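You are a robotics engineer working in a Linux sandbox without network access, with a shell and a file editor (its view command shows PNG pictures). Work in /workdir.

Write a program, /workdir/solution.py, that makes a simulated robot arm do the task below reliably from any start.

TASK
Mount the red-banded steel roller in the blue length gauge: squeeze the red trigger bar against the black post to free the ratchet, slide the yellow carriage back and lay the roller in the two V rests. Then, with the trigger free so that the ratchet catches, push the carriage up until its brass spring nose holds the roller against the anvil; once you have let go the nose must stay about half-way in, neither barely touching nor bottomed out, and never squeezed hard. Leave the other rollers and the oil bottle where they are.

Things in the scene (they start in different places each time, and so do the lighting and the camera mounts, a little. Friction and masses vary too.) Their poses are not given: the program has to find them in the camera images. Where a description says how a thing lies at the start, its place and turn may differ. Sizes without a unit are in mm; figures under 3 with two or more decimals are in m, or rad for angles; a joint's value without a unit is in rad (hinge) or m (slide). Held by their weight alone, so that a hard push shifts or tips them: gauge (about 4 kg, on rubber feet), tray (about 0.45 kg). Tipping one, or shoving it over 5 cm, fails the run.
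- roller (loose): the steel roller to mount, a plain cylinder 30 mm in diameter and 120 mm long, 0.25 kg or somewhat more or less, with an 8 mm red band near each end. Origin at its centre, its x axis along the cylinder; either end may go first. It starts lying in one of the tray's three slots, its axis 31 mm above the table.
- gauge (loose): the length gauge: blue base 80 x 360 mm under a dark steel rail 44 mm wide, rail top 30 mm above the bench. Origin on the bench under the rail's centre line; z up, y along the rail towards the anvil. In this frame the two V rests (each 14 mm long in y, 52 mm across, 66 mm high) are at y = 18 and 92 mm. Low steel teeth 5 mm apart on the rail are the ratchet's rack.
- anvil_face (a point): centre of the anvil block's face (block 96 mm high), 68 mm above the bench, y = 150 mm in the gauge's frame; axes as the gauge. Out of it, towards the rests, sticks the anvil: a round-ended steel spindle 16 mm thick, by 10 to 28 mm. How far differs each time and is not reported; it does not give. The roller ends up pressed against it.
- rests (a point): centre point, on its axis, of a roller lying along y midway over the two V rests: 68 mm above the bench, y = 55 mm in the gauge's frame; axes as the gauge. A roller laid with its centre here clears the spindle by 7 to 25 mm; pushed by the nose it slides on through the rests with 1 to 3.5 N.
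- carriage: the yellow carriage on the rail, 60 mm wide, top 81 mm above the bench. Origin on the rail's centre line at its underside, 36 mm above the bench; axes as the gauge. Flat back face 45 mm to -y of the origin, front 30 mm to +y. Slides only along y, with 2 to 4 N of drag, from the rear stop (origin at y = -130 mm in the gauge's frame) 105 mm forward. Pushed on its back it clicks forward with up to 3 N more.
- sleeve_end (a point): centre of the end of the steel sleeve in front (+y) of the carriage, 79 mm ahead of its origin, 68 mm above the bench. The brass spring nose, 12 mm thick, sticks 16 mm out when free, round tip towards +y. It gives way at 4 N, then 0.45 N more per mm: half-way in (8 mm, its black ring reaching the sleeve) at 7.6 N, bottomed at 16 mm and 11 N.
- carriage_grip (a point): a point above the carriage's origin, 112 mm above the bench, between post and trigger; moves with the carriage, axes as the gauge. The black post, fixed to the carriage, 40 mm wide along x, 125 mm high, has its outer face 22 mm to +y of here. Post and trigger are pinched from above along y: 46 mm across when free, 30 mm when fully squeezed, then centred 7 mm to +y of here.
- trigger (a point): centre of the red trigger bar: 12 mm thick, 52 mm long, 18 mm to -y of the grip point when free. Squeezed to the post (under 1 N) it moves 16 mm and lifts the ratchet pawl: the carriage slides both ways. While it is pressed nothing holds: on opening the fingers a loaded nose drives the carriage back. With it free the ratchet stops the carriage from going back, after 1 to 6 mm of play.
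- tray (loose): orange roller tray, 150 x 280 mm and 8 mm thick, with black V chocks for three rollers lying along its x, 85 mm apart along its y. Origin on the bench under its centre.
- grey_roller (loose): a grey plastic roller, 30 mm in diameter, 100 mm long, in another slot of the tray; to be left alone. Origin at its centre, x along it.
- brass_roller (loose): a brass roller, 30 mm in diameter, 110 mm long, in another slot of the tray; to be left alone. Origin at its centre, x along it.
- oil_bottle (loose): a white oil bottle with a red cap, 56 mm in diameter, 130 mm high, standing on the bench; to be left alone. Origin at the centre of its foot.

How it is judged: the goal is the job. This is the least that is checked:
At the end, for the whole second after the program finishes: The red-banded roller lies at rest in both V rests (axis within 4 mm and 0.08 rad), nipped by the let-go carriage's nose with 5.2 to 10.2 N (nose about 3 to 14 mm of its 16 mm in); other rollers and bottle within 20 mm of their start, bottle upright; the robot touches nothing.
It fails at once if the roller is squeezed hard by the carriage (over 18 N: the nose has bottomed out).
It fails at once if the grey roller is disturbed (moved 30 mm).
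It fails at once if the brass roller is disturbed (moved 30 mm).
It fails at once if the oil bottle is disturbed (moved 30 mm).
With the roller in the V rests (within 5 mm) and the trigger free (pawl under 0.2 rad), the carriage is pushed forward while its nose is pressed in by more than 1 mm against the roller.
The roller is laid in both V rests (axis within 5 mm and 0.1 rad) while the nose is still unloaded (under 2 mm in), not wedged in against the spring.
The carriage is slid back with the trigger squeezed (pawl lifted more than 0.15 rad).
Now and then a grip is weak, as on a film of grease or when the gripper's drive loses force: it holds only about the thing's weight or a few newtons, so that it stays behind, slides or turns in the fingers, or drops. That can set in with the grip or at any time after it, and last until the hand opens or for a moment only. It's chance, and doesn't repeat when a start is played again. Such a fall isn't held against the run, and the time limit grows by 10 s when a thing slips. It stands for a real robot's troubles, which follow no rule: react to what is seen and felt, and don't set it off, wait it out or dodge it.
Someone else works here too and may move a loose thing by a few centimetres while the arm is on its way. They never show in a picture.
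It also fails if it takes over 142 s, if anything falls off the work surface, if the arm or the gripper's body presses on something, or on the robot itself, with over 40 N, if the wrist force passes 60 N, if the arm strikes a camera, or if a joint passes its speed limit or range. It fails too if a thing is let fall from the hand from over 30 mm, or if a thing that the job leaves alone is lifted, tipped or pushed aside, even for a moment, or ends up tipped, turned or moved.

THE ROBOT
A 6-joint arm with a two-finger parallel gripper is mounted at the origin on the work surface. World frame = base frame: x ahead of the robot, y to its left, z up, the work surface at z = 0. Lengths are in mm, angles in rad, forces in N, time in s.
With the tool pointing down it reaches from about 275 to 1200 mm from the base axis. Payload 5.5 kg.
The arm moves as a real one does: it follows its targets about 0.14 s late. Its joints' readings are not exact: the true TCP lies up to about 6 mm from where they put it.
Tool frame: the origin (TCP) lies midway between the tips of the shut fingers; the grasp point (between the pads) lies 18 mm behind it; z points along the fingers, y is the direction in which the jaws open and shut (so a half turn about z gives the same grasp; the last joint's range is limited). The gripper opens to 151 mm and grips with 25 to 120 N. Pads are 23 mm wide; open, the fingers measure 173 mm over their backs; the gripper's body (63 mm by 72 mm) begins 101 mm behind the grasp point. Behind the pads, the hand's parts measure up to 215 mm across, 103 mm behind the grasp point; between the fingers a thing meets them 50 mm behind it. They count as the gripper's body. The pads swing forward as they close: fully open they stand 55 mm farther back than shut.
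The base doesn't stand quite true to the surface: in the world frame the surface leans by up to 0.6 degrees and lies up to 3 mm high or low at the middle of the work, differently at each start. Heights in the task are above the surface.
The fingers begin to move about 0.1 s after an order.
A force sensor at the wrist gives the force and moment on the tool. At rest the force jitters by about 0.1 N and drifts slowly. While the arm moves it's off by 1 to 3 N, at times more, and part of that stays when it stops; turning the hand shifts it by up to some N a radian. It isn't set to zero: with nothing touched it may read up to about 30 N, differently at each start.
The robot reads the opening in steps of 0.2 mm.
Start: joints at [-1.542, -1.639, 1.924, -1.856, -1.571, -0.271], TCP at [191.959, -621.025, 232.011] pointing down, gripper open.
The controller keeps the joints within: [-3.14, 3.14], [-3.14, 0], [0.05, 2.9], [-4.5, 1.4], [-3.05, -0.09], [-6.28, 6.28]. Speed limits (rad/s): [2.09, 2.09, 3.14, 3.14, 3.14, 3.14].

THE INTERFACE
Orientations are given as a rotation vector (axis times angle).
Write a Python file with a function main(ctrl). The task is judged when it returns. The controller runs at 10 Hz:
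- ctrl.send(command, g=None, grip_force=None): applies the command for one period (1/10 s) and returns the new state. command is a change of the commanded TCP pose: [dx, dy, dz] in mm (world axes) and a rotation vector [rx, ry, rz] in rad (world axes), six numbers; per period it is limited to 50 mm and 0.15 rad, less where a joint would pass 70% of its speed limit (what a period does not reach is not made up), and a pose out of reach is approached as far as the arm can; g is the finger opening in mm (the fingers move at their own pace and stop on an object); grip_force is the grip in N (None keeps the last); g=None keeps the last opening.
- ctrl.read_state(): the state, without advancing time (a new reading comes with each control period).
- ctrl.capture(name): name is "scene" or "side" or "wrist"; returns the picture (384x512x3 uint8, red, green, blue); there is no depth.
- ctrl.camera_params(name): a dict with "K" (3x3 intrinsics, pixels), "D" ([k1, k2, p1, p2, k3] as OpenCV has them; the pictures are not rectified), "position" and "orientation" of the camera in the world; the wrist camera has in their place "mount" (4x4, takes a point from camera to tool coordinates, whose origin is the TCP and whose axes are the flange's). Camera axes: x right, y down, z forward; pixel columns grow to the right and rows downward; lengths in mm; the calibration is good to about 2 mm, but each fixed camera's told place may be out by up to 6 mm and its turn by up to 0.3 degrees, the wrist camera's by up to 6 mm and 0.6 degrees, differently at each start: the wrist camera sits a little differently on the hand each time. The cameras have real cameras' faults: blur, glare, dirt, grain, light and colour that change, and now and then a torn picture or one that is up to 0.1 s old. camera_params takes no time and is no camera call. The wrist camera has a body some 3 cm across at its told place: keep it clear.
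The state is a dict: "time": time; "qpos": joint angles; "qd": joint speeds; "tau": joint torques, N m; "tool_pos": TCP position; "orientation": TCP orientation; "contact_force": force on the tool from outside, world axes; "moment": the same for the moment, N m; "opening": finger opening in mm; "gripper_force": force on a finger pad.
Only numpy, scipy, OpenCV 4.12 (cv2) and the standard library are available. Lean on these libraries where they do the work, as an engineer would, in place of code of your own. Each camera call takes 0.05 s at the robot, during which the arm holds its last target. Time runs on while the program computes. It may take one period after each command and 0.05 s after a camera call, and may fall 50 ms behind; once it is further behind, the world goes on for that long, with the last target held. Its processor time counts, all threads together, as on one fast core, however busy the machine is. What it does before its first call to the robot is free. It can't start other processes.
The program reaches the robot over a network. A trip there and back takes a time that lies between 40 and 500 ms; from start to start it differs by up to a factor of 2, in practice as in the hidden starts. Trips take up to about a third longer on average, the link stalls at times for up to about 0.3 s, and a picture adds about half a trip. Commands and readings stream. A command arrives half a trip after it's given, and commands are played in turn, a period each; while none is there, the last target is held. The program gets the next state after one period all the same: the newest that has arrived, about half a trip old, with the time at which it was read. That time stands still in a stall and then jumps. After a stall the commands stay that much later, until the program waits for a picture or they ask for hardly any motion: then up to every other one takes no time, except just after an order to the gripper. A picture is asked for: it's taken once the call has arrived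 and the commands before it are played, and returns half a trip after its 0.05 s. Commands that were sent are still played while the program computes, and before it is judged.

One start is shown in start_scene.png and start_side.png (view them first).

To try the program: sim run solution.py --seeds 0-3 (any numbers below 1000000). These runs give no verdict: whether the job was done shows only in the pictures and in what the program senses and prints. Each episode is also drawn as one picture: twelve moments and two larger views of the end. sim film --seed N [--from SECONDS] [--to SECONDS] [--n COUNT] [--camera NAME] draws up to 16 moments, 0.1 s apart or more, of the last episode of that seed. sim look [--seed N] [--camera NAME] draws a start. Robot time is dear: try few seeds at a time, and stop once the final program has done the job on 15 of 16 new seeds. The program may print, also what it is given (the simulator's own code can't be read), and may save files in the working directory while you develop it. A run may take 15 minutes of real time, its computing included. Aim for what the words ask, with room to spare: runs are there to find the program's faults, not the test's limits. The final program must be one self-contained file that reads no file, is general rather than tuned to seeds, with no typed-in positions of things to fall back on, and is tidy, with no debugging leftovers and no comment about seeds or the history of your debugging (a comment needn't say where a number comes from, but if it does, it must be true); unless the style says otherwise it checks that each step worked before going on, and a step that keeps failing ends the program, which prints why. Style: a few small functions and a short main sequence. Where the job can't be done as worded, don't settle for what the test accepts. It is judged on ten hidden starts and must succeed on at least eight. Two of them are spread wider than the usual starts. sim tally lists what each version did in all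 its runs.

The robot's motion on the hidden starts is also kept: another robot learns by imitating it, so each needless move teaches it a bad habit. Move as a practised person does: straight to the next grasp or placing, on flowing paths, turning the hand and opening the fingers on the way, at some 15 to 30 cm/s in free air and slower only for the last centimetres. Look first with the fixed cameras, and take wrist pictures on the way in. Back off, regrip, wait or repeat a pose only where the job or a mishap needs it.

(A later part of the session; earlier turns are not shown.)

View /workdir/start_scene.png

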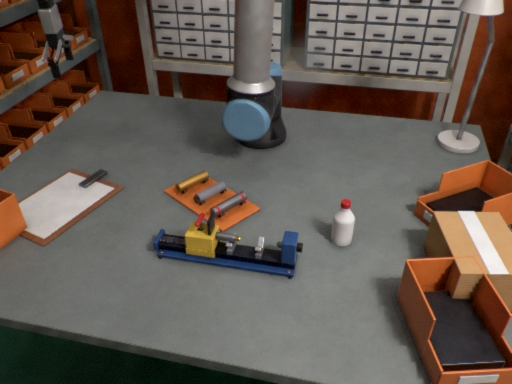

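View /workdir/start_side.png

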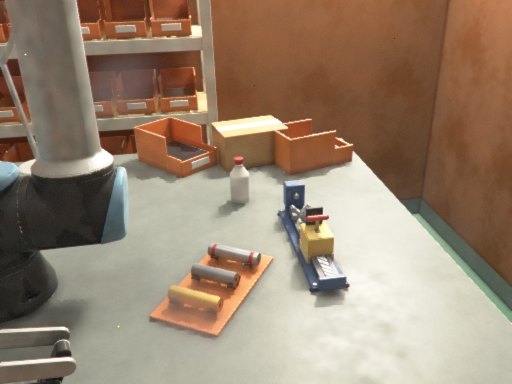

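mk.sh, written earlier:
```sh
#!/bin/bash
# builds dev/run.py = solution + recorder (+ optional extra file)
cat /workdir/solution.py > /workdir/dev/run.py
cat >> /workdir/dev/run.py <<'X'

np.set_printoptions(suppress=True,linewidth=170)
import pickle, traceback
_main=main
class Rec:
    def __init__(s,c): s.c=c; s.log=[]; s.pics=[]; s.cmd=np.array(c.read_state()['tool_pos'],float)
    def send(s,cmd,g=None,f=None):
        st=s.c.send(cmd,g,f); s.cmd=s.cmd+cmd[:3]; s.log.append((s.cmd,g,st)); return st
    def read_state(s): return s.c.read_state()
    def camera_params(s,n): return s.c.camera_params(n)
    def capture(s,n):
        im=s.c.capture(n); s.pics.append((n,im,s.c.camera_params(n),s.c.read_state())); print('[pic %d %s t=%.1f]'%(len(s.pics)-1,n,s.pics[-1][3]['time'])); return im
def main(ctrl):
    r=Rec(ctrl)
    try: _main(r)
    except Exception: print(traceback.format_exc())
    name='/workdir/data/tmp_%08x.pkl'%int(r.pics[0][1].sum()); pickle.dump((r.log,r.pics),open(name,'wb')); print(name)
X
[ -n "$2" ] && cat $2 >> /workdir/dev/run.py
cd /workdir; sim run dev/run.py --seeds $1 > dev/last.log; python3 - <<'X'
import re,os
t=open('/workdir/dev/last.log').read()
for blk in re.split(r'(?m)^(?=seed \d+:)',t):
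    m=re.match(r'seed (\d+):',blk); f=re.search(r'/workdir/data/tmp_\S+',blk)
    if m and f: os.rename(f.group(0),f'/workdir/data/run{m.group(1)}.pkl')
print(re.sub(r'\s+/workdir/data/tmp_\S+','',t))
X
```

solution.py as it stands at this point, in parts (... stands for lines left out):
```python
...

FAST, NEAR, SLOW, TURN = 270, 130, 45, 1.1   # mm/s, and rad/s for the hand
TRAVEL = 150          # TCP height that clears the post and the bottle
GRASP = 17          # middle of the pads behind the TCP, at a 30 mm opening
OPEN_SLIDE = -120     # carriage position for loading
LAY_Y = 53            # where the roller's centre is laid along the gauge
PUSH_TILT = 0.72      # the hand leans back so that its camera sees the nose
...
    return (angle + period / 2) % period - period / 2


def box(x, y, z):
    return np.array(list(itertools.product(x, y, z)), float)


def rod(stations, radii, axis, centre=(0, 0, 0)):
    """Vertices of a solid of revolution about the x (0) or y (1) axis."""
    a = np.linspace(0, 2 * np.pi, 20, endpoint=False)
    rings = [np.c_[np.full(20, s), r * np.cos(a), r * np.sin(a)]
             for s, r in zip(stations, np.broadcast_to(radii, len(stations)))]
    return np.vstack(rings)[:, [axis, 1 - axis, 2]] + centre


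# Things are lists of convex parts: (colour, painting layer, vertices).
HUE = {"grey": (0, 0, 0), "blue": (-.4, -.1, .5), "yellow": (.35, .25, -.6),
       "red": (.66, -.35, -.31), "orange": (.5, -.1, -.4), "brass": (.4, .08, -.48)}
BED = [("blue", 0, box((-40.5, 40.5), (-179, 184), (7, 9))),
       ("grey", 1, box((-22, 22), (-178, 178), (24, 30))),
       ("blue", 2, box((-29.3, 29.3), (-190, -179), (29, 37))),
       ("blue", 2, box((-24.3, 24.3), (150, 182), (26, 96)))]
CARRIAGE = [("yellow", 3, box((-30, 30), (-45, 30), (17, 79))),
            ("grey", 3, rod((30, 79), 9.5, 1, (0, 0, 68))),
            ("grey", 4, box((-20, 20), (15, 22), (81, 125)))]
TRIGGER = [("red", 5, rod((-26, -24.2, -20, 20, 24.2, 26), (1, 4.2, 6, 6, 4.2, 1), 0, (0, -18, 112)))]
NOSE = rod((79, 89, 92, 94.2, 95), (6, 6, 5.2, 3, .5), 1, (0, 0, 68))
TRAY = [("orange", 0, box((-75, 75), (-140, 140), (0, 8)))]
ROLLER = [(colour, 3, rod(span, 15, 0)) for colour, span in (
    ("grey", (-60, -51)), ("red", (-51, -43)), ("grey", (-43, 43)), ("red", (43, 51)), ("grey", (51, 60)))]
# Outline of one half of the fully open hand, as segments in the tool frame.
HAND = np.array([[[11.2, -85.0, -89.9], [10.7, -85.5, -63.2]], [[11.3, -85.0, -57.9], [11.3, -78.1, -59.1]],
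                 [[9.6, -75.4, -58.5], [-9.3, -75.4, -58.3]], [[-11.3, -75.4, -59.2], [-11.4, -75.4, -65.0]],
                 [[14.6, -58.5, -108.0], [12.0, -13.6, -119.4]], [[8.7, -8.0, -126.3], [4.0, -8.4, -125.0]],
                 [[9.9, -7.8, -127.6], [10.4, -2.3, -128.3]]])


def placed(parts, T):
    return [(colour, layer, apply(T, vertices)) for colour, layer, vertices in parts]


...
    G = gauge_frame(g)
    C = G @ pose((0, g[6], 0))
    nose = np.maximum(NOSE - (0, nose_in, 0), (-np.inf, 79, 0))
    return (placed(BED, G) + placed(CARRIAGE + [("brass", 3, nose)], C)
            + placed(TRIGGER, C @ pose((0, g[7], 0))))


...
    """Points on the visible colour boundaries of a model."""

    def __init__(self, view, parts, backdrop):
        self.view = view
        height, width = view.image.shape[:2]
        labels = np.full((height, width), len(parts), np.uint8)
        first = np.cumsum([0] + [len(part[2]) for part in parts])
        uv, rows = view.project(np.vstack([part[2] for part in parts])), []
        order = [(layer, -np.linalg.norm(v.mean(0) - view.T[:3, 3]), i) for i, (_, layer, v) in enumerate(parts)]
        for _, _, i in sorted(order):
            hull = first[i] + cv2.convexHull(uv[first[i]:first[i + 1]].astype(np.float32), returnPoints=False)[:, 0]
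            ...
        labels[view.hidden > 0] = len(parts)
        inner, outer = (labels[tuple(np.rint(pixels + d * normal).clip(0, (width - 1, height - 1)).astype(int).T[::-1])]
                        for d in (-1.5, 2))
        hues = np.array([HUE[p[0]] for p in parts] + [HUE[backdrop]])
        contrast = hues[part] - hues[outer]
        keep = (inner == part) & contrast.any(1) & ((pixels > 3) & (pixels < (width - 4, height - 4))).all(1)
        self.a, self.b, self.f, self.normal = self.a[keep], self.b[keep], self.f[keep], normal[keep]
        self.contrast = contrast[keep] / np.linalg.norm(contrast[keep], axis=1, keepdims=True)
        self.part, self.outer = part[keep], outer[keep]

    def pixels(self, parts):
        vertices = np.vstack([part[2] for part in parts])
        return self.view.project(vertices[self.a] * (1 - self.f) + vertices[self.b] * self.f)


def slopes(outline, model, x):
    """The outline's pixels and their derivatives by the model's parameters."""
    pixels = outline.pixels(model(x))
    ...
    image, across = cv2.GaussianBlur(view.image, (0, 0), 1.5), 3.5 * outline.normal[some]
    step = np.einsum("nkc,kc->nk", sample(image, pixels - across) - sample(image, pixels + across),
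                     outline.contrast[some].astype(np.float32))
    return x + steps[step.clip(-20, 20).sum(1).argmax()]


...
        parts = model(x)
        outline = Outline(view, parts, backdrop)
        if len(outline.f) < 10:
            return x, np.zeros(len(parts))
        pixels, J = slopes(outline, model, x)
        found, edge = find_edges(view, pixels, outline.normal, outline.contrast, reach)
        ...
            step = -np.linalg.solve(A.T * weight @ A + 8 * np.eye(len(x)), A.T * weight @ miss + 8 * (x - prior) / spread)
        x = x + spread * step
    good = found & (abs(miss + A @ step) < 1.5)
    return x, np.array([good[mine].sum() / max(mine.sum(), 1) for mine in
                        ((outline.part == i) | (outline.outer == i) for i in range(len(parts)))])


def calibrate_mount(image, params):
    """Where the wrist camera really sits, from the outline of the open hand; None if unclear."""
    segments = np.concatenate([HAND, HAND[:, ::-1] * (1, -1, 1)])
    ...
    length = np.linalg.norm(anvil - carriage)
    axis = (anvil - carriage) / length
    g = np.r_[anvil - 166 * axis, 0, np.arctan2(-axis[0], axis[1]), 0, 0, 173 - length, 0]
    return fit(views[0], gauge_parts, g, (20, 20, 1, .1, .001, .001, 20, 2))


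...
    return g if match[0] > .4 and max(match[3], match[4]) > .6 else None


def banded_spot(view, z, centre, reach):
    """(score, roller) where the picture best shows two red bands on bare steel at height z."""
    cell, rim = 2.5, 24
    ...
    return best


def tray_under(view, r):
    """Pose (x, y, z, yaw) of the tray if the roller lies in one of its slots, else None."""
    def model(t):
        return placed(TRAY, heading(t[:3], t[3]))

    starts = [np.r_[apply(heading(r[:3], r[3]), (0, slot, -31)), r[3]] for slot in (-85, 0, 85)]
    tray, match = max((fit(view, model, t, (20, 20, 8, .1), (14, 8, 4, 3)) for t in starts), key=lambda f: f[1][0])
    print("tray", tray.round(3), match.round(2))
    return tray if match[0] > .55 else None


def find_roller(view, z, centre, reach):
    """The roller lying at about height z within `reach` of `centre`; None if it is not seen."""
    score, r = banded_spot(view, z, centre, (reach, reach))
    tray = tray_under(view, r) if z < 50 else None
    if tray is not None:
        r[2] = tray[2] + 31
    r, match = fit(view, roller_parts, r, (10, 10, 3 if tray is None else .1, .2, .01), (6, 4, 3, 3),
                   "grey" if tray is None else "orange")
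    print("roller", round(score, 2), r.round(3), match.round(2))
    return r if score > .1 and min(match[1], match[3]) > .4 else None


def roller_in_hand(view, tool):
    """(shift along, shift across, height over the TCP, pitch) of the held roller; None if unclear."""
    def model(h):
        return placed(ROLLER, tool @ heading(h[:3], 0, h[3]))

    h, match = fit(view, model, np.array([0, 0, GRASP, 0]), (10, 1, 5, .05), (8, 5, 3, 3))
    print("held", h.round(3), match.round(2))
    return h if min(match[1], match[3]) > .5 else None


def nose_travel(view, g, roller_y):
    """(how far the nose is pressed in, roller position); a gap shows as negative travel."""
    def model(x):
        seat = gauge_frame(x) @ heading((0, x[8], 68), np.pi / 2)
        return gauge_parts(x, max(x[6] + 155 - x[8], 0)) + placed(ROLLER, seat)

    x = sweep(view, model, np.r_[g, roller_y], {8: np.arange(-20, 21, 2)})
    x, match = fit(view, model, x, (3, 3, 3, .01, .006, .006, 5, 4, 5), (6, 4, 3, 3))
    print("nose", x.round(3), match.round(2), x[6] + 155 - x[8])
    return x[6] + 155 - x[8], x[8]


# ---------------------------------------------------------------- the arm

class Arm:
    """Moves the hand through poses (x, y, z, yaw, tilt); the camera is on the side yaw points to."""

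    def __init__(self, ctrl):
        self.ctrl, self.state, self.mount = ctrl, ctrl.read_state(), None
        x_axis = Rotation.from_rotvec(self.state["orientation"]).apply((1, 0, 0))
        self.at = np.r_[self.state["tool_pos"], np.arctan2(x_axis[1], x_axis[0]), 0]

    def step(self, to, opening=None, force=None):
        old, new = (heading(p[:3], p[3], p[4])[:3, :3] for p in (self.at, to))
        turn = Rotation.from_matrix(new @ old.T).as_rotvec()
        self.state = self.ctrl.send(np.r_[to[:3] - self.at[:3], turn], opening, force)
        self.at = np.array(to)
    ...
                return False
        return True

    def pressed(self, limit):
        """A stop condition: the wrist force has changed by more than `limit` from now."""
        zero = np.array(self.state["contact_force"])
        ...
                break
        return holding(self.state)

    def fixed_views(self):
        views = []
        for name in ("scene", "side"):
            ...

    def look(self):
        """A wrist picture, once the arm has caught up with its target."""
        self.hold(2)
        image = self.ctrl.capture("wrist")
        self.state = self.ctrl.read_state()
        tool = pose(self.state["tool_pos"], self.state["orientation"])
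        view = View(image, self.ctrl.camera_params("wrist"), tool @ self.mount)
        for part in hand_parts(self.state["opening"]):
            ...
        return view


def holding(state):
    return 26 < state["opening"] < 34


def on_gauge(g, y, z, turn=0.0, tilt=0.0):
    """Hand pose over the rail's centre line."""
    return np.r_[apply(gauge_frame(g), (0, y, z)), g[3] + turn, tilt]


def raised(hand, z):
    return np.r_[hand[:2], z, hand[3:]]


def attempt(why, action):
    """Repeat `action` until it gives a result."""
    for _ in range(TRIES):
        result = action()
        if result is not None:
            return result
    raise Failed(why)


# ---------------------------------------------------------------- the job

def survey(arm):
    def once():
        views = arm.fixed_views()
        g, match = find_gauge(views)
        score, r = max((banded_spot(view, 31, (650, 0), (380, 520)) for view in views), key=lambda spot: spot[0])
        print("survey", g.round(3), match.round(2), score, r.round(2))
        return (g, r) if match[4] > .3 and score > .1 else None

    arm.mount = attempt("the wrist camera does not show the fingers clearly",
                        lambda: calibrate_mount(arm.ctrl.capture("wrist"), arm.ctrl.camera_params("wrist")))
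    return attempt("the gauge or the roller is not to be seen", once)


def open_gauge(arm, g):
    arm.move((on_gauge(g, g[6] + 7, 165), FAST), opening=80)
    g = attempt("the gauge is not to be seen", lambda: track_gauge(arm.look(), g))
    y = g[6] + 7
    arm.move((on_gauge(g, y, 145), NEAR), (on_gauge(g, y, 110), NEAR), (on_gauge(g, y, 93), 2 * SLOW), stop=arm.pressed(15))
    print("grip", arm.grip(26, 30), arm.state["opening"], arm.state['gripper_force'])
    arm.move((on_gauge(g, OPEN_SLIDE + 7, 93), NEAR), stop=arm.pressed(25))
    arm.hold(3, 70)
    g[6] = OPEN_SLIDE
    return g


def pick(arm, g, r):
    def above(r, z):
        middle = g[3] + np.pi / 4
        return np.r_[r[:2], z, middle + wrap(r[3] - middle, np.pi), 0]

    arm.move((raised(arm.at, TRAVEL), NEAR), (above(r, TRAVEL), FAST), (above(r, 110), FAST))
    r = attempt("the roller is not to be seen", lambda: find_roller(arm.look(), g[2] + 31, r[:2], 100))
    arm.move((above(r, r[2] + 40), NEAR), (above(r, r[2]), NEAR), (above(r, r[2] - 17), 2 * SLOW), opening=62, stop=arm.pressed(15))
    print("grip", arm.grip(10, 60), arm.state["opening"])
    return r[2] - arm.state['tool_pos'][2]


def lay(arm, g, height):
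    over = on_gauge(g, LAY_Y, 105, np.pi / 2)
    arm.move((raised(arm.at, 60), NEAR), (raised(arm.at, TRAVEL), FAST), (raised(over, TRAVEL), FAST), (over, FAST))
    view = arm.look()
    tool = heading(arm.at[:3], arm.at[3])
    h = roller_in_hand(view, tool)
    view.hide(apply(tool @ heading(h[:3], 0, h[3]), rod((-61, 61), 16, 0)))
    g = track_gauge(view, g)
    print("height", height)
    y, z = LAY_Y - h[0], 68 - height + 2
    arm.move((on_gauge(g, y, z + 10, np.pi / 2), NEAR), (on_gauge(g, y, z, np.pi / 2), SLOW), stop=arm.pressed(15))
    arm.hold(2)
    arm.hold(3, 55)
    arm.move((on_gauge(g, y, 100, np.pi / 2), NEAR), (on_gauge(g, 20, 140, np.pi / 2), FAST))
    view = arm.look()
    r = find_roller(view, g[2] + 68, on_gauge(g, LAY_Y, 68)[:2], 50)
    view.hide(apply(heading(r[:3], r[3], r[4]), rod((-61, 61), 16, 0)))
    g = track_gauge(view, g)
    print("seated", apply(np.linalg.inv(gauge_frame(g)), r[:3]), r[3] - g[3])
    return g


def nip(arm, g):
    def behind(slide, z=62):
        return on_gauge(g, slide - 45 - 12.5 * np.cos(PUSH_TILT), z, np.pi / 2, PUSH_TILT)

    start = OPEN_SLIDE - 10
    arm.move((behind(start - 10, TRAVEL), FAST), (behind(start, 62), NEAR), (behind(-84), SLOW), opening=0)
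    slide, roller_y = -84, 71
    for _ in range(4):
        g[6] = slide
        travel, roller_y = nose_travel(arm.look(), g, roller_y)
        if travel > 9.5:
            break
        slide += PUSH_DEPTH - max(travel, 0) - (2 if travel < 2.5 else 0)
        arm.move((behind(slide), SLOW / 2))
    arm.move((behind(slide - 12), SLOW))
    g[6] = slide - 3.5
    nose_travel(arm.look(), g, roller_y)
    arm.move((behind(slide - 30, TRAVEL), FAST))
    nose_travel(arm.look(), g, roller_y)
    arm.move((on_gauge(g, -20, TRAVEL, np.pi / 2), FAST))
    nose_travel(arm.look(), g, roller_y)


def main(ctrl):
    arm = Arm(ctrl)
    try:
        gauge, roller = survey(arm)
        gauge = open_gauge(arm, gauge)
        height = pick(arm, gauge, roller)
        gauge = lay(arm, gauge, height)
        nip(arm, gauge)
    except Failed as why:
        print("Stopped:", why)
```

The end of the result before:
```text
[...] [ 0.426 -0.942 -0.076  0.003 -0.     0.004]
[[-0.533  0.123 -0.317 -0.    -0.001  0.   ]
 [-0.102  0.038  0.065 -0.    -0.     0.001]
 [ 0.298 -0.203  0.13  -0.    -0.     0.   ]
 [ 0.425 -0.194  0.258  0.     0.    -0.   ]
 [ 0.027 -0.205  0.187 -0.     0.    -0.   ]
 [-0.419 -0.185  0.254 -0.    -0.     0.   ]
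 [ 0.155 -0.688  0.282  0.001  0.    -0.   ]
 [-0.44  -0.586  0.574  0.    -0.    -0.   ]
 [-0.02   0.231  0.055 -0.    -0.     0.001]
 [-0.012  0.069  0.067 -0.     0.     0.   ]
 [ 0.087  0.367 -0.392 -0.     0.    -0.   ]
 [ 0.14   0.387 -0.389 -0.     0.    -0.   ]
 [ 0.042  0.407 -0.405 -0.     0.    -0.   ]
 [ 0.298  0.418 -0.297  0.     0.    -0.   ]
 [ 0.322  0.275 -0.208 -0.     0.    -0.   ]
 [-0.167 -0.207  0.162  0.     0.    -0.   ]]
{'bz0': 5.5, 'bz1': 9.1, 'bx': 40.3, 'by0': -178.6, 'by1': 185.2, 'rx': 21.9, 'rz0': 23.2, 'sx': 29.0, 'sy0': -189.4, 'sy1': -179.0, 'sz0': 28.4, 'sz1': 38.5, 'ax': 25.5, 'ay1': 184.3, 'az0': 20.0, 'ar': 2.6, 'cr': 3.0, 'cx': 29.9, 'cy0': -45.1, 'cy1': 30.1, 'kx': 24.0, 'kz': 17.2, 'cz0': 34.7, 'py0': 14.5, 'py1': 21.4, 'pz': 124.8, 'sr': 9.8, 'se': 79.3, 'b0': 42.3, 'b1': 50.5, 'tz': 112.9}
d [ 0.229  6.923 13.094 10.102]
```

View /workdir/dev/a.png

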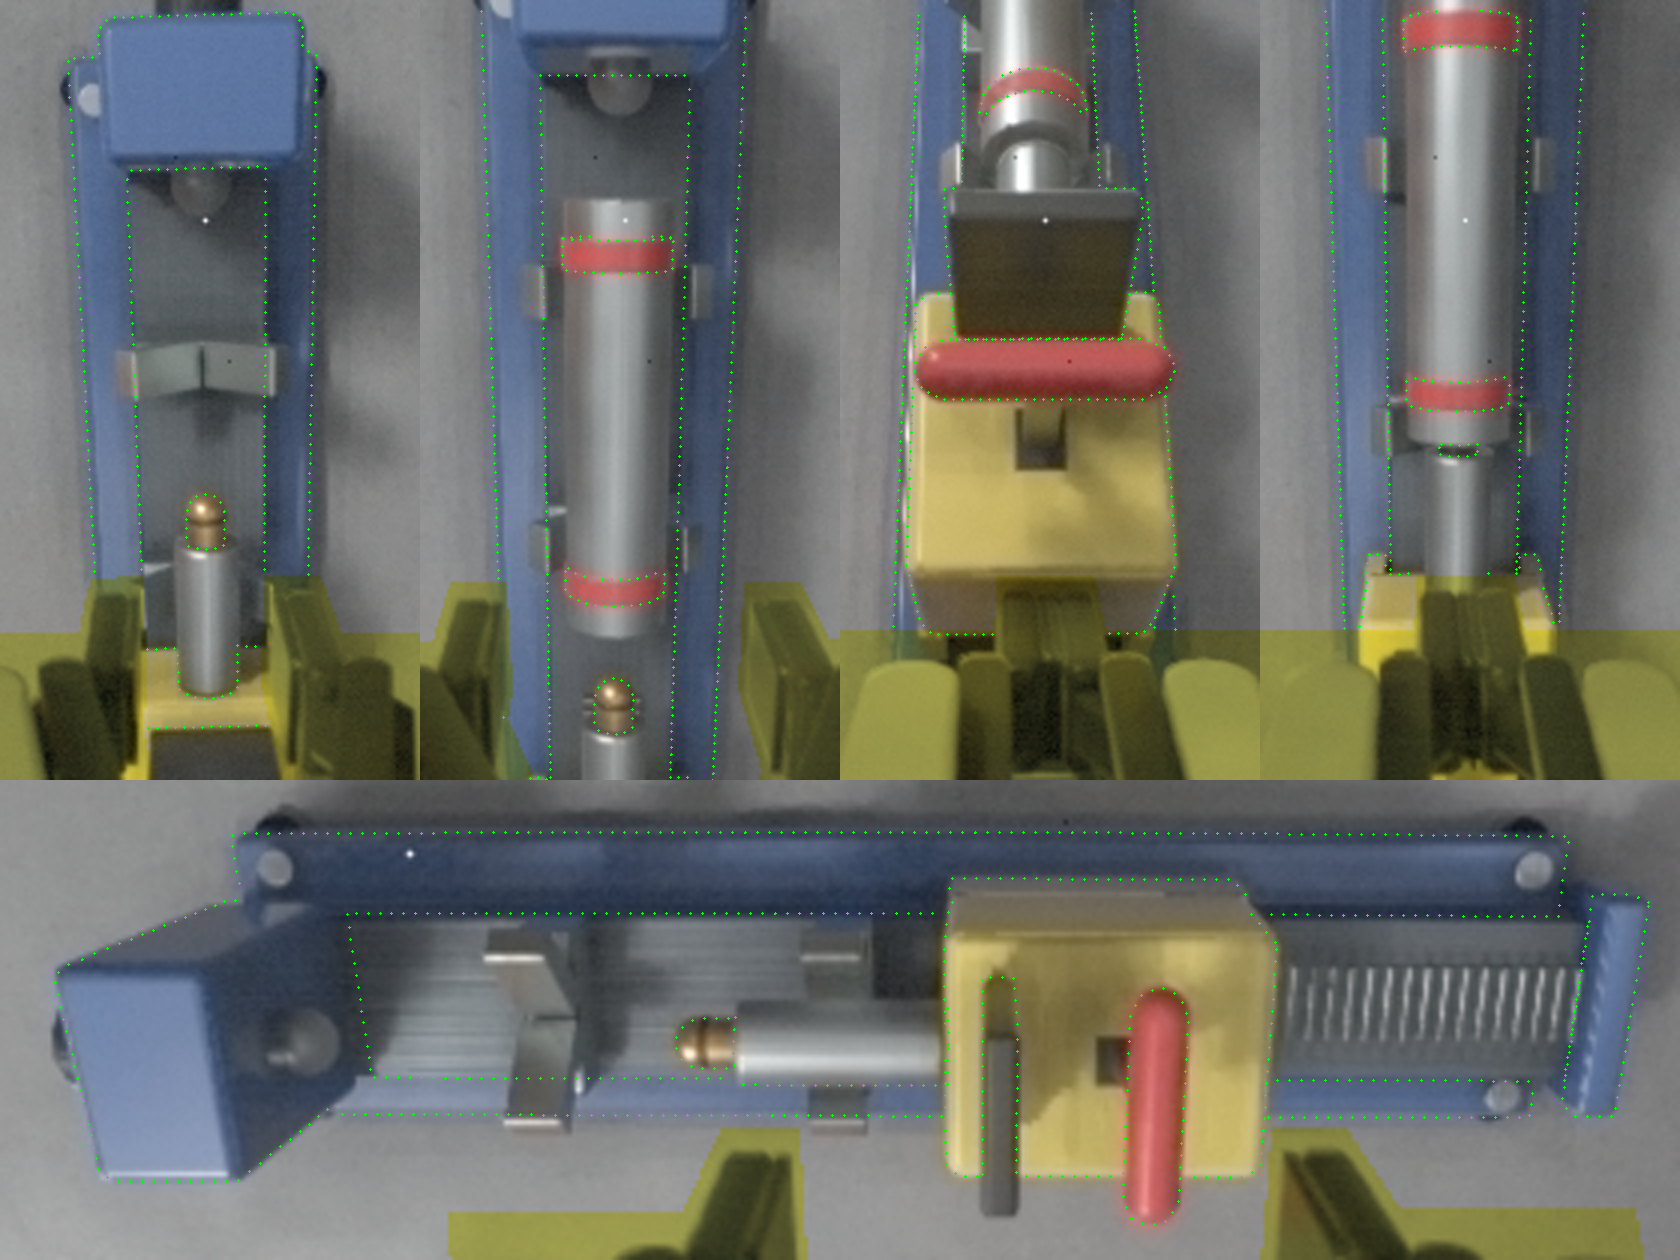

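```bash
cd /workdir; python3 - <<'E'
s=open('solution.py').read()
s=s.replace('''def box(x, y, z):
    return np.array(list(itertools.product(x, y, z)), float)
''','''def box(x, y, z):
    return np.array(list(itertools.product(x, y, z)), float)


def bevelled(corners, bevel):
    inward = -bevel * np.sign(corners - corners.mean(0))
    return np.vstack([corners + inward * (1 - axis) for axis in np.eye(3)])
''')
a=s.index("HUE = {"); b=s.index("# Outline of one half")
s=s[:a]+'''HUE = {"grey": (0, 0, 0), "blue": (-.4, -.1, .5), "yellow": (.35, .25, -.6), "red": (.66, -.35, -.31),
       "orange": (.5, -.1, -.4), "brass": (.4, .08, -.48), "mirror": (np.nan,) * 3}
GAUGE = {"base": ("blue", 0, box((-40.3, 40.3), (-178.6, 185), (5.5, 9))),
         "rail": ("grey", 1, box((-22, 22), (-178, 178), (23, 30))),
         "sheen": ("mirror", 1.5, box((-23, 23), (135, 160), (30, 31))),
         "stop": ("blue", 2, box((-29, 29), (-189.4, -179), (28, 38.5))),
         "anvil": ("blue", 2, bevelled(box((-25.5, 25.5), (150, 184.3), (26, 96)), 2.6))}
CARRIAGE = {"body": ("yellow", 3, bevelled(box((-30, 30), (-45, 30), (34.7, 81)), 3)),
            "left skirt": ("yellow", 2, box((-30, -24), (-45, 30), (17, 40))),
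            "right skirt": ("yellow", 2, box((24, 30), (-45, 30), (17, 40))),
            "sleeve": ("grey", 3, rod((30, 79), 9.8, 1, (0, 0, 68))),
            "post": ("grey", 4, box((-20, 20), (14.5, 21.5), (81, 125)))}
TRIGGER = {"trigger": ("red", 5, rod((-26, -24, -20, 20, 24, 26), (1, 4.4, 6, 6, 4.4, 1), 0, (0, -18, 113)))}
NOSE = rod((79, 89, 92, 94.2, 95), (6, 6, 5.2, 3, .5), 1, (0, 0, 68))
TRAY = {"tray": ("orange", 0, box((-75, 75), (-140, 140), (0, 8)))}
ROLLER = {"end 1": ("grey", 3, rod((-60, -50.5), 15, 0)), "band 1": ("red", 3, rod((-50.5, -42.3), 15.2, 0)),
          "barrel": ("grey", 3, rod((-42.3, 42.3), 15, 0)),
          "band 2": ("red", 3, rod((42.3, 50.5), 15.2, 0)), "end 2": ("grey", 3, rod((50.5, 60), 15, 0))}
'''+s[b:]
s=s.replace("# Things are lists of convex parts: (colour, painting layer, vertices).","# Things are made of named convex parts: (colour, painting layer, vertices).")
s=s.replace("    return [(colour, layer, apply(T, vertices)) for colour, layer, vertices in parts]","    return {name: (colour, layer, apply(T, vertices)) for name, (colour, layer, vertices) in parts.items()}")
s=s.replace('''    return (placed(BED, G) + placed(CARRIAGE + [("brass", 3, nose)], C)
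            + placed(TRIGGER, C @ pose((0, g[7], 0))))''','''    return {**placed(GAUGE, G), **placed({**CARRIAGE, "nose": ("brass", 3, nose)}, C),
            **placed(TRIGGER, C @ pose((0, g[7], 0)))}''')
s=s.replace('''        self.view = view
        height, width''','''        self.view, solids = view, list(parts.values())
        height, width''')
a=s.index("        labels = np.full("); b=s.index("def slopes")
blk=s[a:b]
blk=blk.replace("for part in parts])\n        uv, rows","for part in solids])\n        uv, rows").replace("for part in parts])), []","for part in solids])), []").replace("enumerate(parts)","enumerate(solids)").replace("for p in parts]","for p in solids]").replace("np.vstack([part[2] for part in parts])\n","np.vstack([part[2] for part in parts.values()])\n").replace("contrast.any(1)","(abs(contrast).sum(1) > 0)")
s=s[:a]+blk+s[b:]
s=s.replace("return x, np.zeros(len(parts))","return x, dict.fromkeys(parts, 0)")
a=s.index("    return x, np.array([good[mine]"); b=s.index("def calibrate_mount")
s=s[:a]+'''    borders = ((outline.part == i) | (outline.outer == i) for i in range(len(parts)))
    return x, {name: good[mine].sum() / max(mine.sum(), 8) for name, mine in zip(parts, borders)}


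'''+s[b:]
s=s.replace('''    return x + steps[step.clip(-20, 20).sum(1).argmax()]''','''    return x + steps[(step.clip(-20, 20).mean(1) - .01 * np.linalg.norm(steps, axis=1)).argmax()]''')
s=s.replace("        self.state = self.ctrl.read_state()\n        tool","        self.state = self.ctrl.read_state()\n        tool")
a=s.index("    return fit(views[0], gauge_parts, g,"); b=s.index("def banded_spot")
s=s[:a]+'''    g, match = fit(views[0], gauge_parts, g, (20, 20, 1, .1, .001, .001, 20, 2))
    show("fixed", g, match)
    return g if match["body"] > .3 else None


def track_gauge(view, g, slide_spread):
    """Gauge pose from a wrist picture, allowing for it having been shifted; None if unclear."""
    shifts = np.arange(-55, 56, 5)
    g = sweep(view, gauge_parts, g, {0: shifts, 1: shifts, 3: np.arange(-.25, .26, .05)})
    g, match = fit(view, gauge_parts, g, (20, 20, 6, .1, .006, .006, slide_spread, 4), (12, 8, 5, 3, 3))
    show("gauge", g, match)
    return g if match["base"] > .4 and max(match["anvil"], match["body"]) > .6 else None


'''+s[b:]
a=s.index("def tray_under"); b=s.index("# ---------------------------------------------------------------- the arm")
s=s[:a]+'''def tray_under(view, r):
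    """Pose (x, y, z, yaw) of the tray if the roller lies in one of its slots, else None."""
    def model(t):
        return placed(TRAY, heading(t[:3], t[3]))

    starts = [np.r_[apply(heading(r[:3], r[3]), (0, slot, -31)), r[3]] for slot in (-85, 0, 85)]
    tray, match = max((fit(view, model, t, (20, 20, 8, .1), (14, 8, 4, 3)) for t in starts),
                      key=lambda result: result[1]["tray"])
    show("tray", tray, match)
    return tray if match["tray"] > .55 else None


def locate_roller(view, near, bench):
    """The loose roller as seen from above, and how far up the pads to take it; None if unseen."""
    score, r = max((banded_spot(view, bench + z, near[:2], (110, 110)) for z in (15, 31, 50, 68)),
                   key=lambda spot: spot[0])
    tray = tray_under(view, np.r_[r[:2], bench + 31, r[3]])
    if tray is not None:
        r[2] = tray[2] + 31
    r, match = fit(view, roller_parts, r, (10, 10, 15, .2, .1) if tray is None else (10, 10, .1, .2, .01),
                   (8, 5, 3, 3), "grey" if tray is None else "orange")
    show(f"roller {score:.2f}", r, match)
    if score < .1 or min(match["band 1"], match["band 2"]) < .4:
        return None
    return r, 10 if tray is None else 17


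def roller_in_hand(view, tool, depth):
    """(along, across, above the TCP, pitch) of the held roller; None if unclear."""
    def model(h):
        return placed(ROLLER, tool @ heading(h[:3], 0, h[3]))

    h = sweep(view, model, np.array([0, 0, depth, 0]),
              {0: np.arange(-30, 31, 2), 2: np.arange(-18, 7, 3), 3: np.arange(-.4, .41, .1)})
    h, match = fit(view, model, h, (10, 1, 10, .1), (6, 4, 3, 3))
    show(f"held {depth:.1f}", h, match)
    return h if min(match["band 1"], match["band 2"]) > .5 else None


def read_nose(view, g, roller_y):
    """(gauge, roller position, nose travel) with the roller in the rests, else None; a gap is negative travel."""
    def model(x):
        seat = gauge_frame(x) @ heading((x[9], x[8], 68), np.pi / 2)
        return {**gauge_parts(x, max(x[6] + 155 - x[8], 0)), **placed(ROLLER, seat)}

    x = sweep(view, model, np.r_[g, roller_y, 0], {6: np.arange(-8, 9, 2), 8: np.arange(-20, 21, 2)})
    x, match = fit(view, model, x, (3, 1, 3, .01, .006, .006, 8, 4, 8, 3), (6, 4, 3, 3))
    show(f"nose {x[6] + 155 - x[8]:.1f}", x, match)
    if match["band 1"] < .5 or match["body"] < .5 or abs(x[9]) > 3:
        return None
    return x[:8], x[8], x[6] + 155 - x[8]


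def show(name, x, match):
    print(name, x.round(3), " ".join(f"{k}:{v:.2f}" for k, v in match.items() if v > 0))


'''+s[b:]
a=s.index("    def pressed(self"); b=s.index("    def fixed_views")
s=s[:a]+'''    def feel(self, *legs, limit=20, opening=None):
        """Move, but if the wrist force jumps go back to where that happened and return False."""
        zero = np.array(self.state["contact_force"])
        start = self.at
        if self.move(*legs, opening=opening, stop=lambda s: np.linalg.norm(s["contact_force"] - zero) > limit):
            return True
        self.move((start, NEAR))
        return False

    def grip(self, opening, force):
        """Close the fingers and wait until they have stopped."""
        self.hold(4, opening, force)
        for _ in range(15):
            before = self.state
            self.hold(1)
            still = self.state["time"] > before["time"] and abs(self.state["opening"] - before["opening"]) < .5
            if still and self.state["opening"] < 45:
                return

'''+s[b:]
s=s.replace("        self.hold(2)\n        image","        self.hold(3)\n        image")
a=s.index("def holding(state)")
s=s[:a]+'''def holding(state):
    return 22 < state["opening"] < 34


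def on_gauge(g, y, z, turn=0.0, tilt=0.0):
    """Hand pose over the rail's centre line."""
    return np.r_[apply(gauge_frame(g), (0, y, z)), g[3] + turn, tilt]


def behind(g, slide, z=62):
    """Hand pose whose shut fingertips touch the back of a carriage at `slide`."""
    return on_gauge(g, slide - 45 - 11.5 * np.cos(PUSH_TILT), z, np.pi / 2, PUSH_TILT)


def raised(hand, z):
    return np.r_[hand[:2], z, hand[3:]]


def attempt(why, action, tries=4):
    """Repeat `action` until it gives a result."""
    for _ in range(tries):
        result = action()
        if result is not None:
            return result
    raise Failed(why)


# ---------------------------------------------------------------- the job

def spot_roller(views):
    """Rough roller pose from whichever picture shows it best; None if none does."""
    score, r = max((banded_spot(view, 31, (650, 0), (380, 520)) for view in views), key=lambda spot: spot[0])
    print("spot", score, r.round(2))
    return r if score > .1 else None


def survey(arm):
    """Calibrate the wrist camera, then find the gauge and the roller with the fixed cameras."""
    def both():
        views = arm.fixed_views()
        g, r = find_gauge(views), spot_roller(views)
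        return None if g is None or r is None else (g, r)

    arm.mount = attempt("the wrist camera does not show the fingers clearly",
                        lambda: calibrate_mount(arm.ctrl.capture("wrist"), arm.ctrl.camera_params("wrist")))
    return attempt("the gauge or the roller is not to be seen", both)


def open_gauge(arm, g):
    """Squeeze the trigger and slide the carriage back. Returns the gauge, or None if that failed."""
    arm.move((on_gauge(g, g[6] + 7, 165), FAST), opening=80)
    g[:] = attempt("the gauge is not to be seen from above", lambda: track_gauge(arm.look(), g, 10))
    y = g[6] + 7
    if not arm.feel((on_gauge(g, y, 140), NEAR), (on_gauge(g, y, 110), NEAR), (on_gauge(g, y, 94), 2 * SLOW)):
        return None
    arm.grip(26, 30)
    print("pinch", arm.state["opening"], arm.state["gripper_force"])
    zero, axis = np.array(arm.state["contact_force"]), gauge_frame(g)[:3, 1]

    def stuck(state):
        return state["opening"] > 34 or (state["contact_force"] - zero) @ axis > 15

    pinched = arm.state["gripper_force"] > 1 and not stuck(arm.state)
    slid = pinched and arm.move((on_gauge(g, OPEN_SLIDE + 7, 94), NEAR), stop=stuck)
    arm.hold(1)
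    arm.hold(3, 72)
    if not slid:
        g[6] = apply(np.linalg.inv(gauge_frame(g)), arm.state["tool_pos"])[1] - 7
        arm.move((raised(arm.at, TRAVEL), NEAR))
        return None
    g[6] = OPEN_SLIDE - .5
    return g


def pick(arm, g, r):
    """Grasp the roller. Returns how far above the TCP it is held, or None."""
    def along(r, rise):
        yaw = g[3] + np.pi / 4 + wrap(r[3] - g[3] - np.pi / 4, np.pi)
        return np.r_[r[:2], r[2] + rise, yaw, 0]

    arm.move((raised(arm.at, TRAVEL), NEAR), (raised(along(r, 0), TRAVEL), FAST), (along(r, 85), FAST), opening=72)
    r[:], depth = attempt("the roller is not to be seen from above", lambda: locate_roller(arm.look(), r, g[2]))
    if not arm.feel((along(r, 40), NEAR), (along(r, 0), NEAR), (along(r, -depth), 2 * SLOW), opening=62):
        return None
    arm.grip(10, 60)
    print("grip", arm.state["opening"], arm.state["gripper_force"])
    return r[2] - arm.state["tool_pos"][2] if holding(arm.state) else None


def lay(arm, g, depth):
    """Carry the roller to the V rests and let go. False if it was lost on the way."""
    over = on_gauge(g, 75, 110, np.pi / 2)
    if not arm.move((raised(arm.at, arm.at[2] + 30), NEAR), (raised(arm.at, TRAVEL), FAST),
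                    (raised(over, TRAVEL), FAST), (over, FAST), stop=lambda state: not holding(state)):
        return False

    def measure():
        view, tool = arm.look(), heading(arm.at[:3], arm.at[3])
        if not holding(arm.state):
            return False
        h = roller_in_hand(view, tool, depth)
        if h is None:
            return None
        view.hide(apply(tool @ heading(h[:3], 0, h[3]), rod((-62, 62), 17, 0)))
        seen = track_gauge(view, g, 1)
        return None if seen is None else (seen, h)

    result = attempt("the held roller or the rests are not to be seen", measure)
    if not result:
        return False
    g[:], h = result
    y, z = LAY_Y - h[0], 68 + 1.5 - depth
    arm.move((on_gauge(g, y, z + 35, np.pi / 2), NEAR), (on_gauge(g, y, z + 10, np.pi / 2), NEAR),
             (on_gauge(g, y, z, np.pi / 2), SLOW))
    arm.hold(1)
    arm.hold(3, 55)
    return True


def load_roller(arm, g, r):
    """Move the roller into the rests and go behind the carriage. Returns the nose reading, or None."""
    depth = pick(arm, g, r)
    if depth is not None and lay(arm, g, depth):
        arm.move((raised(arm.at, 100), NEAR), opening=55) if False else None
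        arm.move((raised(arm.at, TRAVEL), FAST), (behind(g, g[6] - 20, TRAVEL), FAST), opening=55)
        for _ in range(2):
            reading = read_nose(arm.look(), g, LAY_Y)
            if reading is not None:
                return reading
    print("LOST")
    arm.hold(3, 72)
    arm.move((raised(arm.at, TRAVEL), NEAR))
    r[:] = attempt("the roller is lost", lambda: spot_roller(arm.fixed_views() + [arm.look()]))
    return None


def nip(arm, g, roller_y):
    """Push the carriage up until the nose is PUSH_DEPTH in, then let go. Returns the nose reading."""
    def read():
        return attempt("the nose and the roller are not to be seen", lambda: read_nose(arm.look(), g, roller_y))

    slide = max(FIRST_STOP, g[6])
    arm.move((behind(g, g[6] - 12, 85), FAST), (behind(g, g[6] - 6), NEAR), (behind(g, slide), SLOW), opening=0)
    for _ in range(4):
        g[6], roller_y = slide, max(roller_y, slide + 150)
        _, roller_y, travel = read()
        if travel > PUSH_DEPTH - 1:
            break
        slide += PUSH_DEPTH - max(travel, 0)
        arm.move((behind(g, slide), SLOW / 2))
        if travel > 2.5:
            break
    g[6] = slide - 3.5
    arm.move((behind(g, slide - 10), SLOW), (behind(g, slide - 25, TRAVEL), FAST))
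    return read()


def main(ctrl):
    arm = Arm(ctrl)
    try:
        gauge, roller = survey(arm)
        attempt("the carriage does not slide back", lambda: open_gauge(arm, gauge))
        gauge, roller_y, _ = attempt("the roller does not get into the rests", lambda: load_roller(arm, gauge, roller))
        print(nip(arm, gauge, roller_y))
    except Failed as why:
        print("Stopped:", why)
'''
s=s.replace("TRIES = 4\n","FIRST_STOP = -84      # carriage position that is safe even with the longest spindle\n").replace("GRASP = 17          # middle of the pads behind the TCP, at a 30 mm opening\n","")
open('solution.py','w').write(s)
E
grep -n GRASP solution.py
cat > dev/x_truth.py <<'E'
_nip=nip
def nip(arm,g,ry):
    g,ry,d=_nip(arm,g,ry)
    arm.move((on_gauge(g,g[6]+80,140),FAST),opening=80); v=arm.look()
    print('TRUTH'); read_nose(v,g,ry); return round(d,1)
E
dev/mk.sh 0,2,3,4 dev/x_truth.py
```

```text
seed 0: ran (31.75 s, 0.56 s of it while the program computed)
  peaks (forces smoothed over 0.04 s; joint_speed as a share of its limit): {'wrist_N': 14.22, 'joint_speed': 0.49}
  printed:
    [pic 0 wrist t=0.4]
    [pic 1 scene t=1.1]
    [pic 2 side t=1.8]
    fixed [642.787 -59.214  -0.048  -0.142   0.     -0.    -45.363   1.206] base:0.71 rail:0.44 stop:0.91 anvil:0.91 body:1.00 right skirt:1.00 sleeve:0.80 post:1.00 nose:0.78 trigger:1.00
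    spot 0.4028231 [445.  -97.5  31.    0.    0. ]
    [pic 3 wrist t=6.0]
    gauge [659.146 -58.041   4.016  -0.146   0.004  -0.004 -45.803   4.523] base:0.63 rail:0.50 stop:0.93 anvil:0.23 body:0.88 right skirt:0.96 sleeve:0.70 post:0.74 nose:0.76 trigger:1.00
    pinch 26.549999999999997 15.536216050386429
    [pic 4 wrist t=12.2]
    tray [440.238  -7.766   4.96    0.055] tray:0.80
    roller 0.39 [447.091 -95.388  35.955  -0.015   0.002] end 1:0.48 band 1:0.89 barrel:0.63 band 2:0.41 end 2:0.28
    grip 26.903999999999996 55.47265883535147
    [pic 5 wrist t=17.8]
    held 16.7 [-4.165  0.117 12.572 -0.037] end 1:0.75 band 1:0.94 barrel:0.96 band 2:1.00 end 2:1.00
    gauge [ 659.389  -60.856    5.332   -0.15     0.004   -0.006 -120.5      4.523] base:0.95 rail:0.75 anvil:1.00
    [pic 6 wrist t=21.9]
    nose -18.5 [ 659.404  -60.485    1.783   -0.149    0.004   -0.006 -118.256    7.66    55.221   -0.512] base:0.80 rail:0.75 stop:0.54 body:0.94 left skirt:0.38 right skirt:0.38 sleeve:0.38 post:0.80 nose:0.60 trigger:1.00 end 1:0.89 band 1:0.95 barrel:1.00
    [pic 7 wrist t=24.7]
    nose 7.0 [659.011 -60.39    2.266  -0.152   0.003  -0.002 -86.338   4.752  61.711  -0.321] base:0.74 rail:0.65 stop:0.25 body:0.91 left skirt:0.12 right skirt:0.12 post:0.84 trigger:0.98 end 1:0.92 band 1:0.97 barrel:1.00
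    [pic 8 wrist t=27.3]
    nose 0.4 [659.34  -60.347   1.316  -0.151   0.003  -0.004 -92.98    9.246  61.66   -0.702] base:0.72 rail:0.73 stop:0.12 anvil:0.28 body:0.84 post:0.66 trigger:1.00 end 1:0.47 band 1:0.88 barrel:0.76 band 2:0.85 end 2:0.73
    [pic 9 wrist t=30.1]
    TRUTH
    nose 9.3 [658.979 -58.718   3.437  -0.155   0.006  -0.008 -84.055   8.602  61.668  -0.72 ] base:0.62 rail:0.43 stop:0.92 anvil:0.07 body:0.59 left skirt:0.12 right skirt:0.94 sleeve:0.55 post:0.54 nose:0.55 trigger:0.29 end 1:0.93 band 1:1.00 barrel:1.00 band 2:0.97 end 2:0.86
    0.4
seed 2: stopped at 21.12 s: the force at the wrist passed 60 N (21.12 s, 0.46 s of it while the program computed)
  peaks (forces smoothed over 0.04 s; joint_speed as a share of its limit): {'wrist_N': 60.19, 'joint_speed': 0.43}; upsets: ['gauge was moved 19 mm at 5.5 s']
  printed:
    [pic 0 wrist t=0.5]
    [pic 1 scene t=1.2]
    [pic 2 side t=2.0]
    fixed [683.941 -39.756  -0.303  -0.117   0.      0.    -29.475   1.227] base:0.66 rail:0.30 stop:0.33 anvil:0.67 body:0.92 left skirt:0.12 right skirt:1.00 sleeve:0.64 post:0.91 nose:0.78 trigger:1.00
    spot 0.23128949 [497.5 210.   31.    0.    0. ]
    [pic 3 wrist t=6.5]
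    gauge [700.629 -55.932   0.547  -0.123  -0.001  -0.    -32.822   2.951] base:0.61 rail:0.42 stop:0.87 anvil:0.63 body:0.96 right skirt:1.00 sleeve:0.78 post:0.92 nose:0.94 trigger:0.96
    pinch 26.549999999999997 15.402490496635437
    [pic 4 wrist t=13.8]
    tray [506.778 129.965   0.054   0.132] tray:0.96
    roller 0.44 [493.743 213.186  31.052   0.135  -0.001] end 1:0.50 band 1:0.84 barrel:0.56 band 2:0.96 end 2:0.71
    grip 27.080999999999996 59.60944142192602
    [pic 5 wrist t=19.4]
    held 16.6 [-2.336  0.155 14.892 -0.024] end 1:0.88 band 1:0.95 barrel:0.96 band 2:0.98 end 2:1.00
    gauge [ 701.703  -60.025   -4.476   -0.126   -0.001    0.002 -120.5      2.951] base:0.92 rail:0.75 anvil:1.00
seed 3: ran (33.44 s, 0.43 s of it while the program computed)
  peaks (forces smoothed over 0.04 s; joint_speed as a share of its limit): {'wrist_N': 15.45, 'joint_speed': 0.48}; upsets: ['gauge was moved 25 mm at 5.0 s']
  printed:
    [pic 0 wrist t=0.5]
    [pic 1 scene t=1.3]
    [pic 2 side t=2.1]
    fixed [663.434 -62.572  -0.266   0.026   0.     -0.    -38.852   1.076] base:0.66 rail:0.41 stop:0.86 anvil:0.78 body:0.89 left skirt:0.12 right skirt:1.00 sleeve:0.75 post:1.00 nose:0.88 trigger:0.54
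    spot 0.28807622 [495.    75.    31.     2.88   0.  ]
    [pic 3 wrist t=6.4]
    gauge [649.183 -43.39    0.883   0.023   0.004  -0.009 -39.943   5.225] base:0.85 rail:0.82 stop:0.93 anvil:0.89 body:0.86 right skirt:1.00 sleeve:0.78 post:0.58 nose:0.81 trigger:0.98
    pinch 26.549999999999997 15.632326304912567
    [pic 4 wrist t=13.0]
    tray [495.229  90.376  -1.46    3.012] tray:0.97
    roller 0.51 [495.903  88.982  29.533   3.009  -0.002] end 1:0.87 band 1:0.87 barrel:0.57 band 2:0.96 end 2:0.54
    grip 26.903999999999996 59.312543012201786
    [pic 5 wrist t=19.2]
    held 16.6 [-2.943 -0.001 12.938 -0.035] end 1:0.88 band 1:0.95 barrel:0.96 band 2:1.00 end 2:1.00
    gauge [ 649.915  -46.372   -0.14     0.022    0.002   -0.009 -120.5      5.225] base:0.97 rail:0.62 anvil:1.00
    [pic 6 wrist t=23.4]
    nose -19.8 [ 648.5    -46.104   -2.793    0.023    0.001   -0.011 -118.915    8.012   55.9     -0.487] base:0.77 rail:0.68 stop:0.51 body:0.99 left skirt:0.25 right skirt:0.25 sleeve:0.38 post:0.92 nose:0.82 trigger:1.00 end 1:1.00 band 1:0.95 barrel:1.00
    [pic 7 wrist t=26.2]
    nose 3.6 [648.788 -45.746  -1.939   0.022  -0.002  -0.012 -86.108   3.234  65.316  -0.216] base:0.67 rail:0.55 stop:0.62 body:0.93 right skirt:0.25 post:0.88 trigger:1.00 end 1:0.63 band 1:0.97 barrel:1.00
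    [pic 8 wrist t=28.9]
    nose -2.8 [648.745 -46.01   -3.371   0.022   0.     -0.011 -91.937   9.184  65.907  -0.249] base:0.59 rail:0.49 stop:0.50 anvil:0.39 body:0.86 post:0.63 trigger:0.98 end 1:0.56 band 1:1.00 barrel:0.82 band 2:1.00 end 2:0.92
    [pic 9 wrist t=31.9]
    TRUTH
    nose 6.5 [649.129 -43.973   0.996   0.021   0.005  -0.015 -83.066   8.523  65.404  -0.322] base:0.82 rail:0.84 stop:0.95 anvil:0.69 body:0.70 left skirt:0.12 right skirt:0.97 sleeve:0.65 post:0.94 nose:0.29 end 1:0.71 band 1:0.94 barrel:0.92 band 2:1.00 end 2:0.54
    -2.8
seed 4: ran (35.97 s, 0.43 s of it while the program computed)
  peaks (forces smoothed over 0.04 s; joint_speed as a share of its limit): {'wrist_N': 13.56, 'joint_speed': 0.51}
  printed:
    [pic 0 wrist t=0.6]
    [pic 1 scene t=1.4]
    [pic 2 side t=2.2]
    fixed [667.09   31.493   0.166  -0.133  -0.     -0.    -41.766   0.684] base:0.71 rail:0.42 stop:0.57 anvil:0.68 body:0.97 left skirt:0.12 right skirt:0.93 sleeve:0.89 post:1.00 nose:0.75 trigger:0.77
    spot 0.395448 [467.5  125.    31.     3.05   0.  ]
    [pic 3 wrist t=6.8]
    gauge [679.468  32.082   4.936  -0.124  -0.002  -0.002 -41.396   1.614] base:0.86 rail:0.81 stop:0.79 anvil:0.76 body:0.94 right skirt:1.00 sleeve:0.77 post:0.86 nose:0.94 trigger:0.98
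    pinch 26.549999999999997 15.946103632450104
    [pic 4 wrist t=13.4]
    tray [464.016  33.048   5.108   3.02 ] tray:0.96
    roller 0.47 [473.2   118.031  36.105   3.019   0.001] end 1:0.87 band 1:0.94 barrel:0.80 band 2:0.81 end 2:0.58
    grip 26.903999999999996 59.503936506807804
    [pic 5 wrist t=19.6]
    held 16.6 [-2.63  -0.038 12.969 -0.052] end 1:0.75 band 1:0.94 barrel:0.96 band 2:0.97 end 2:1.00
    gauge [ 681.339   29.572    5.478   -0.123   -0.003   -0.001 -120.5      1.614] base:0.91 rail:0.38 anvil:1.00
    [pic 6 wrist t=23.8]
    nose -20.1 [ 680.418   30.126    2.736   -0.129   -0.003   -0.003 -120.534    7.119   54.597   -0.096] base:0.86 rail:0.80 stop:0.97 body:0.98 left skirt:0.50 right skirt:0.75 sleeve:0.38 post:0.90 nose:1.00 trigger:1.00 end 1:0.80 band 1:0.91 barrel:1.00
    [pic 7 wrist t=26.6]
    nose -1.5 [679.734  30.175   1.852  -0.131  -0.004  -0.002 -84.462   5.097  72.005  -0.194] base:0.79 rail:0.50 stop:0.62 body:0.94 sleeve:0.25 post:0.92 nose:0.46 trigger:1.00 end 1:0.75 band 1:0.93 barrel:1.00
    [pic 8 wrist t=28.7]
    nose 6.8 [679.698  30.267   1.952  -0.131  -0.003  -0.001 -73.752   6.336  74.471   0.319] base:0.82 rail:0.60 stop:0.25 body:0.95 post:0.92 trigger:1.00 end 1:1.00 band 1:0.97 barrel:0.93
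    [pic 9 wrist t=31.3]
    nose -0.8 [680.312  30.154   1.664  -0.131  -0.002  -0.002 -82.145   9.123  73.621   0.22 ] base:0.74 rail:0.59 stop:0.50 anvil:0.78 body:0.88 post:0.69 trigger:1.00 end 1:0.47 band 1:0.91 barrel:0.77 band 2:0.90 end 2:0.92
    [pic 10 wrist t=34.3]
    TRUTH
    nose 9.1 [678.584  31.156   5.685  -0.126  -0.005   0.    -72.46    9.123  73.488   0.792] base:0.74 rail:0.76 stop:0.69 anvil:0.67 body:0.55 left skirt:0.12 right skirt:1.00 sleeve:0.79 post:0.58 nose:0.84 end 1:0.81 band 1:0.97 barrel:0.62 band 2:0.96 end 2:0.67
    -0.8
seed 0 drawn, picture: /workdir/pics/film_26_0.png
seed 2 drawn, picture: /workdir/pics/film_26_2.png
seed 3 drawn, picture: /workdir/pics/film_26_3.png
seed 4 drawn, picture: /workdir/pics/film_26_4.png
4 run
```

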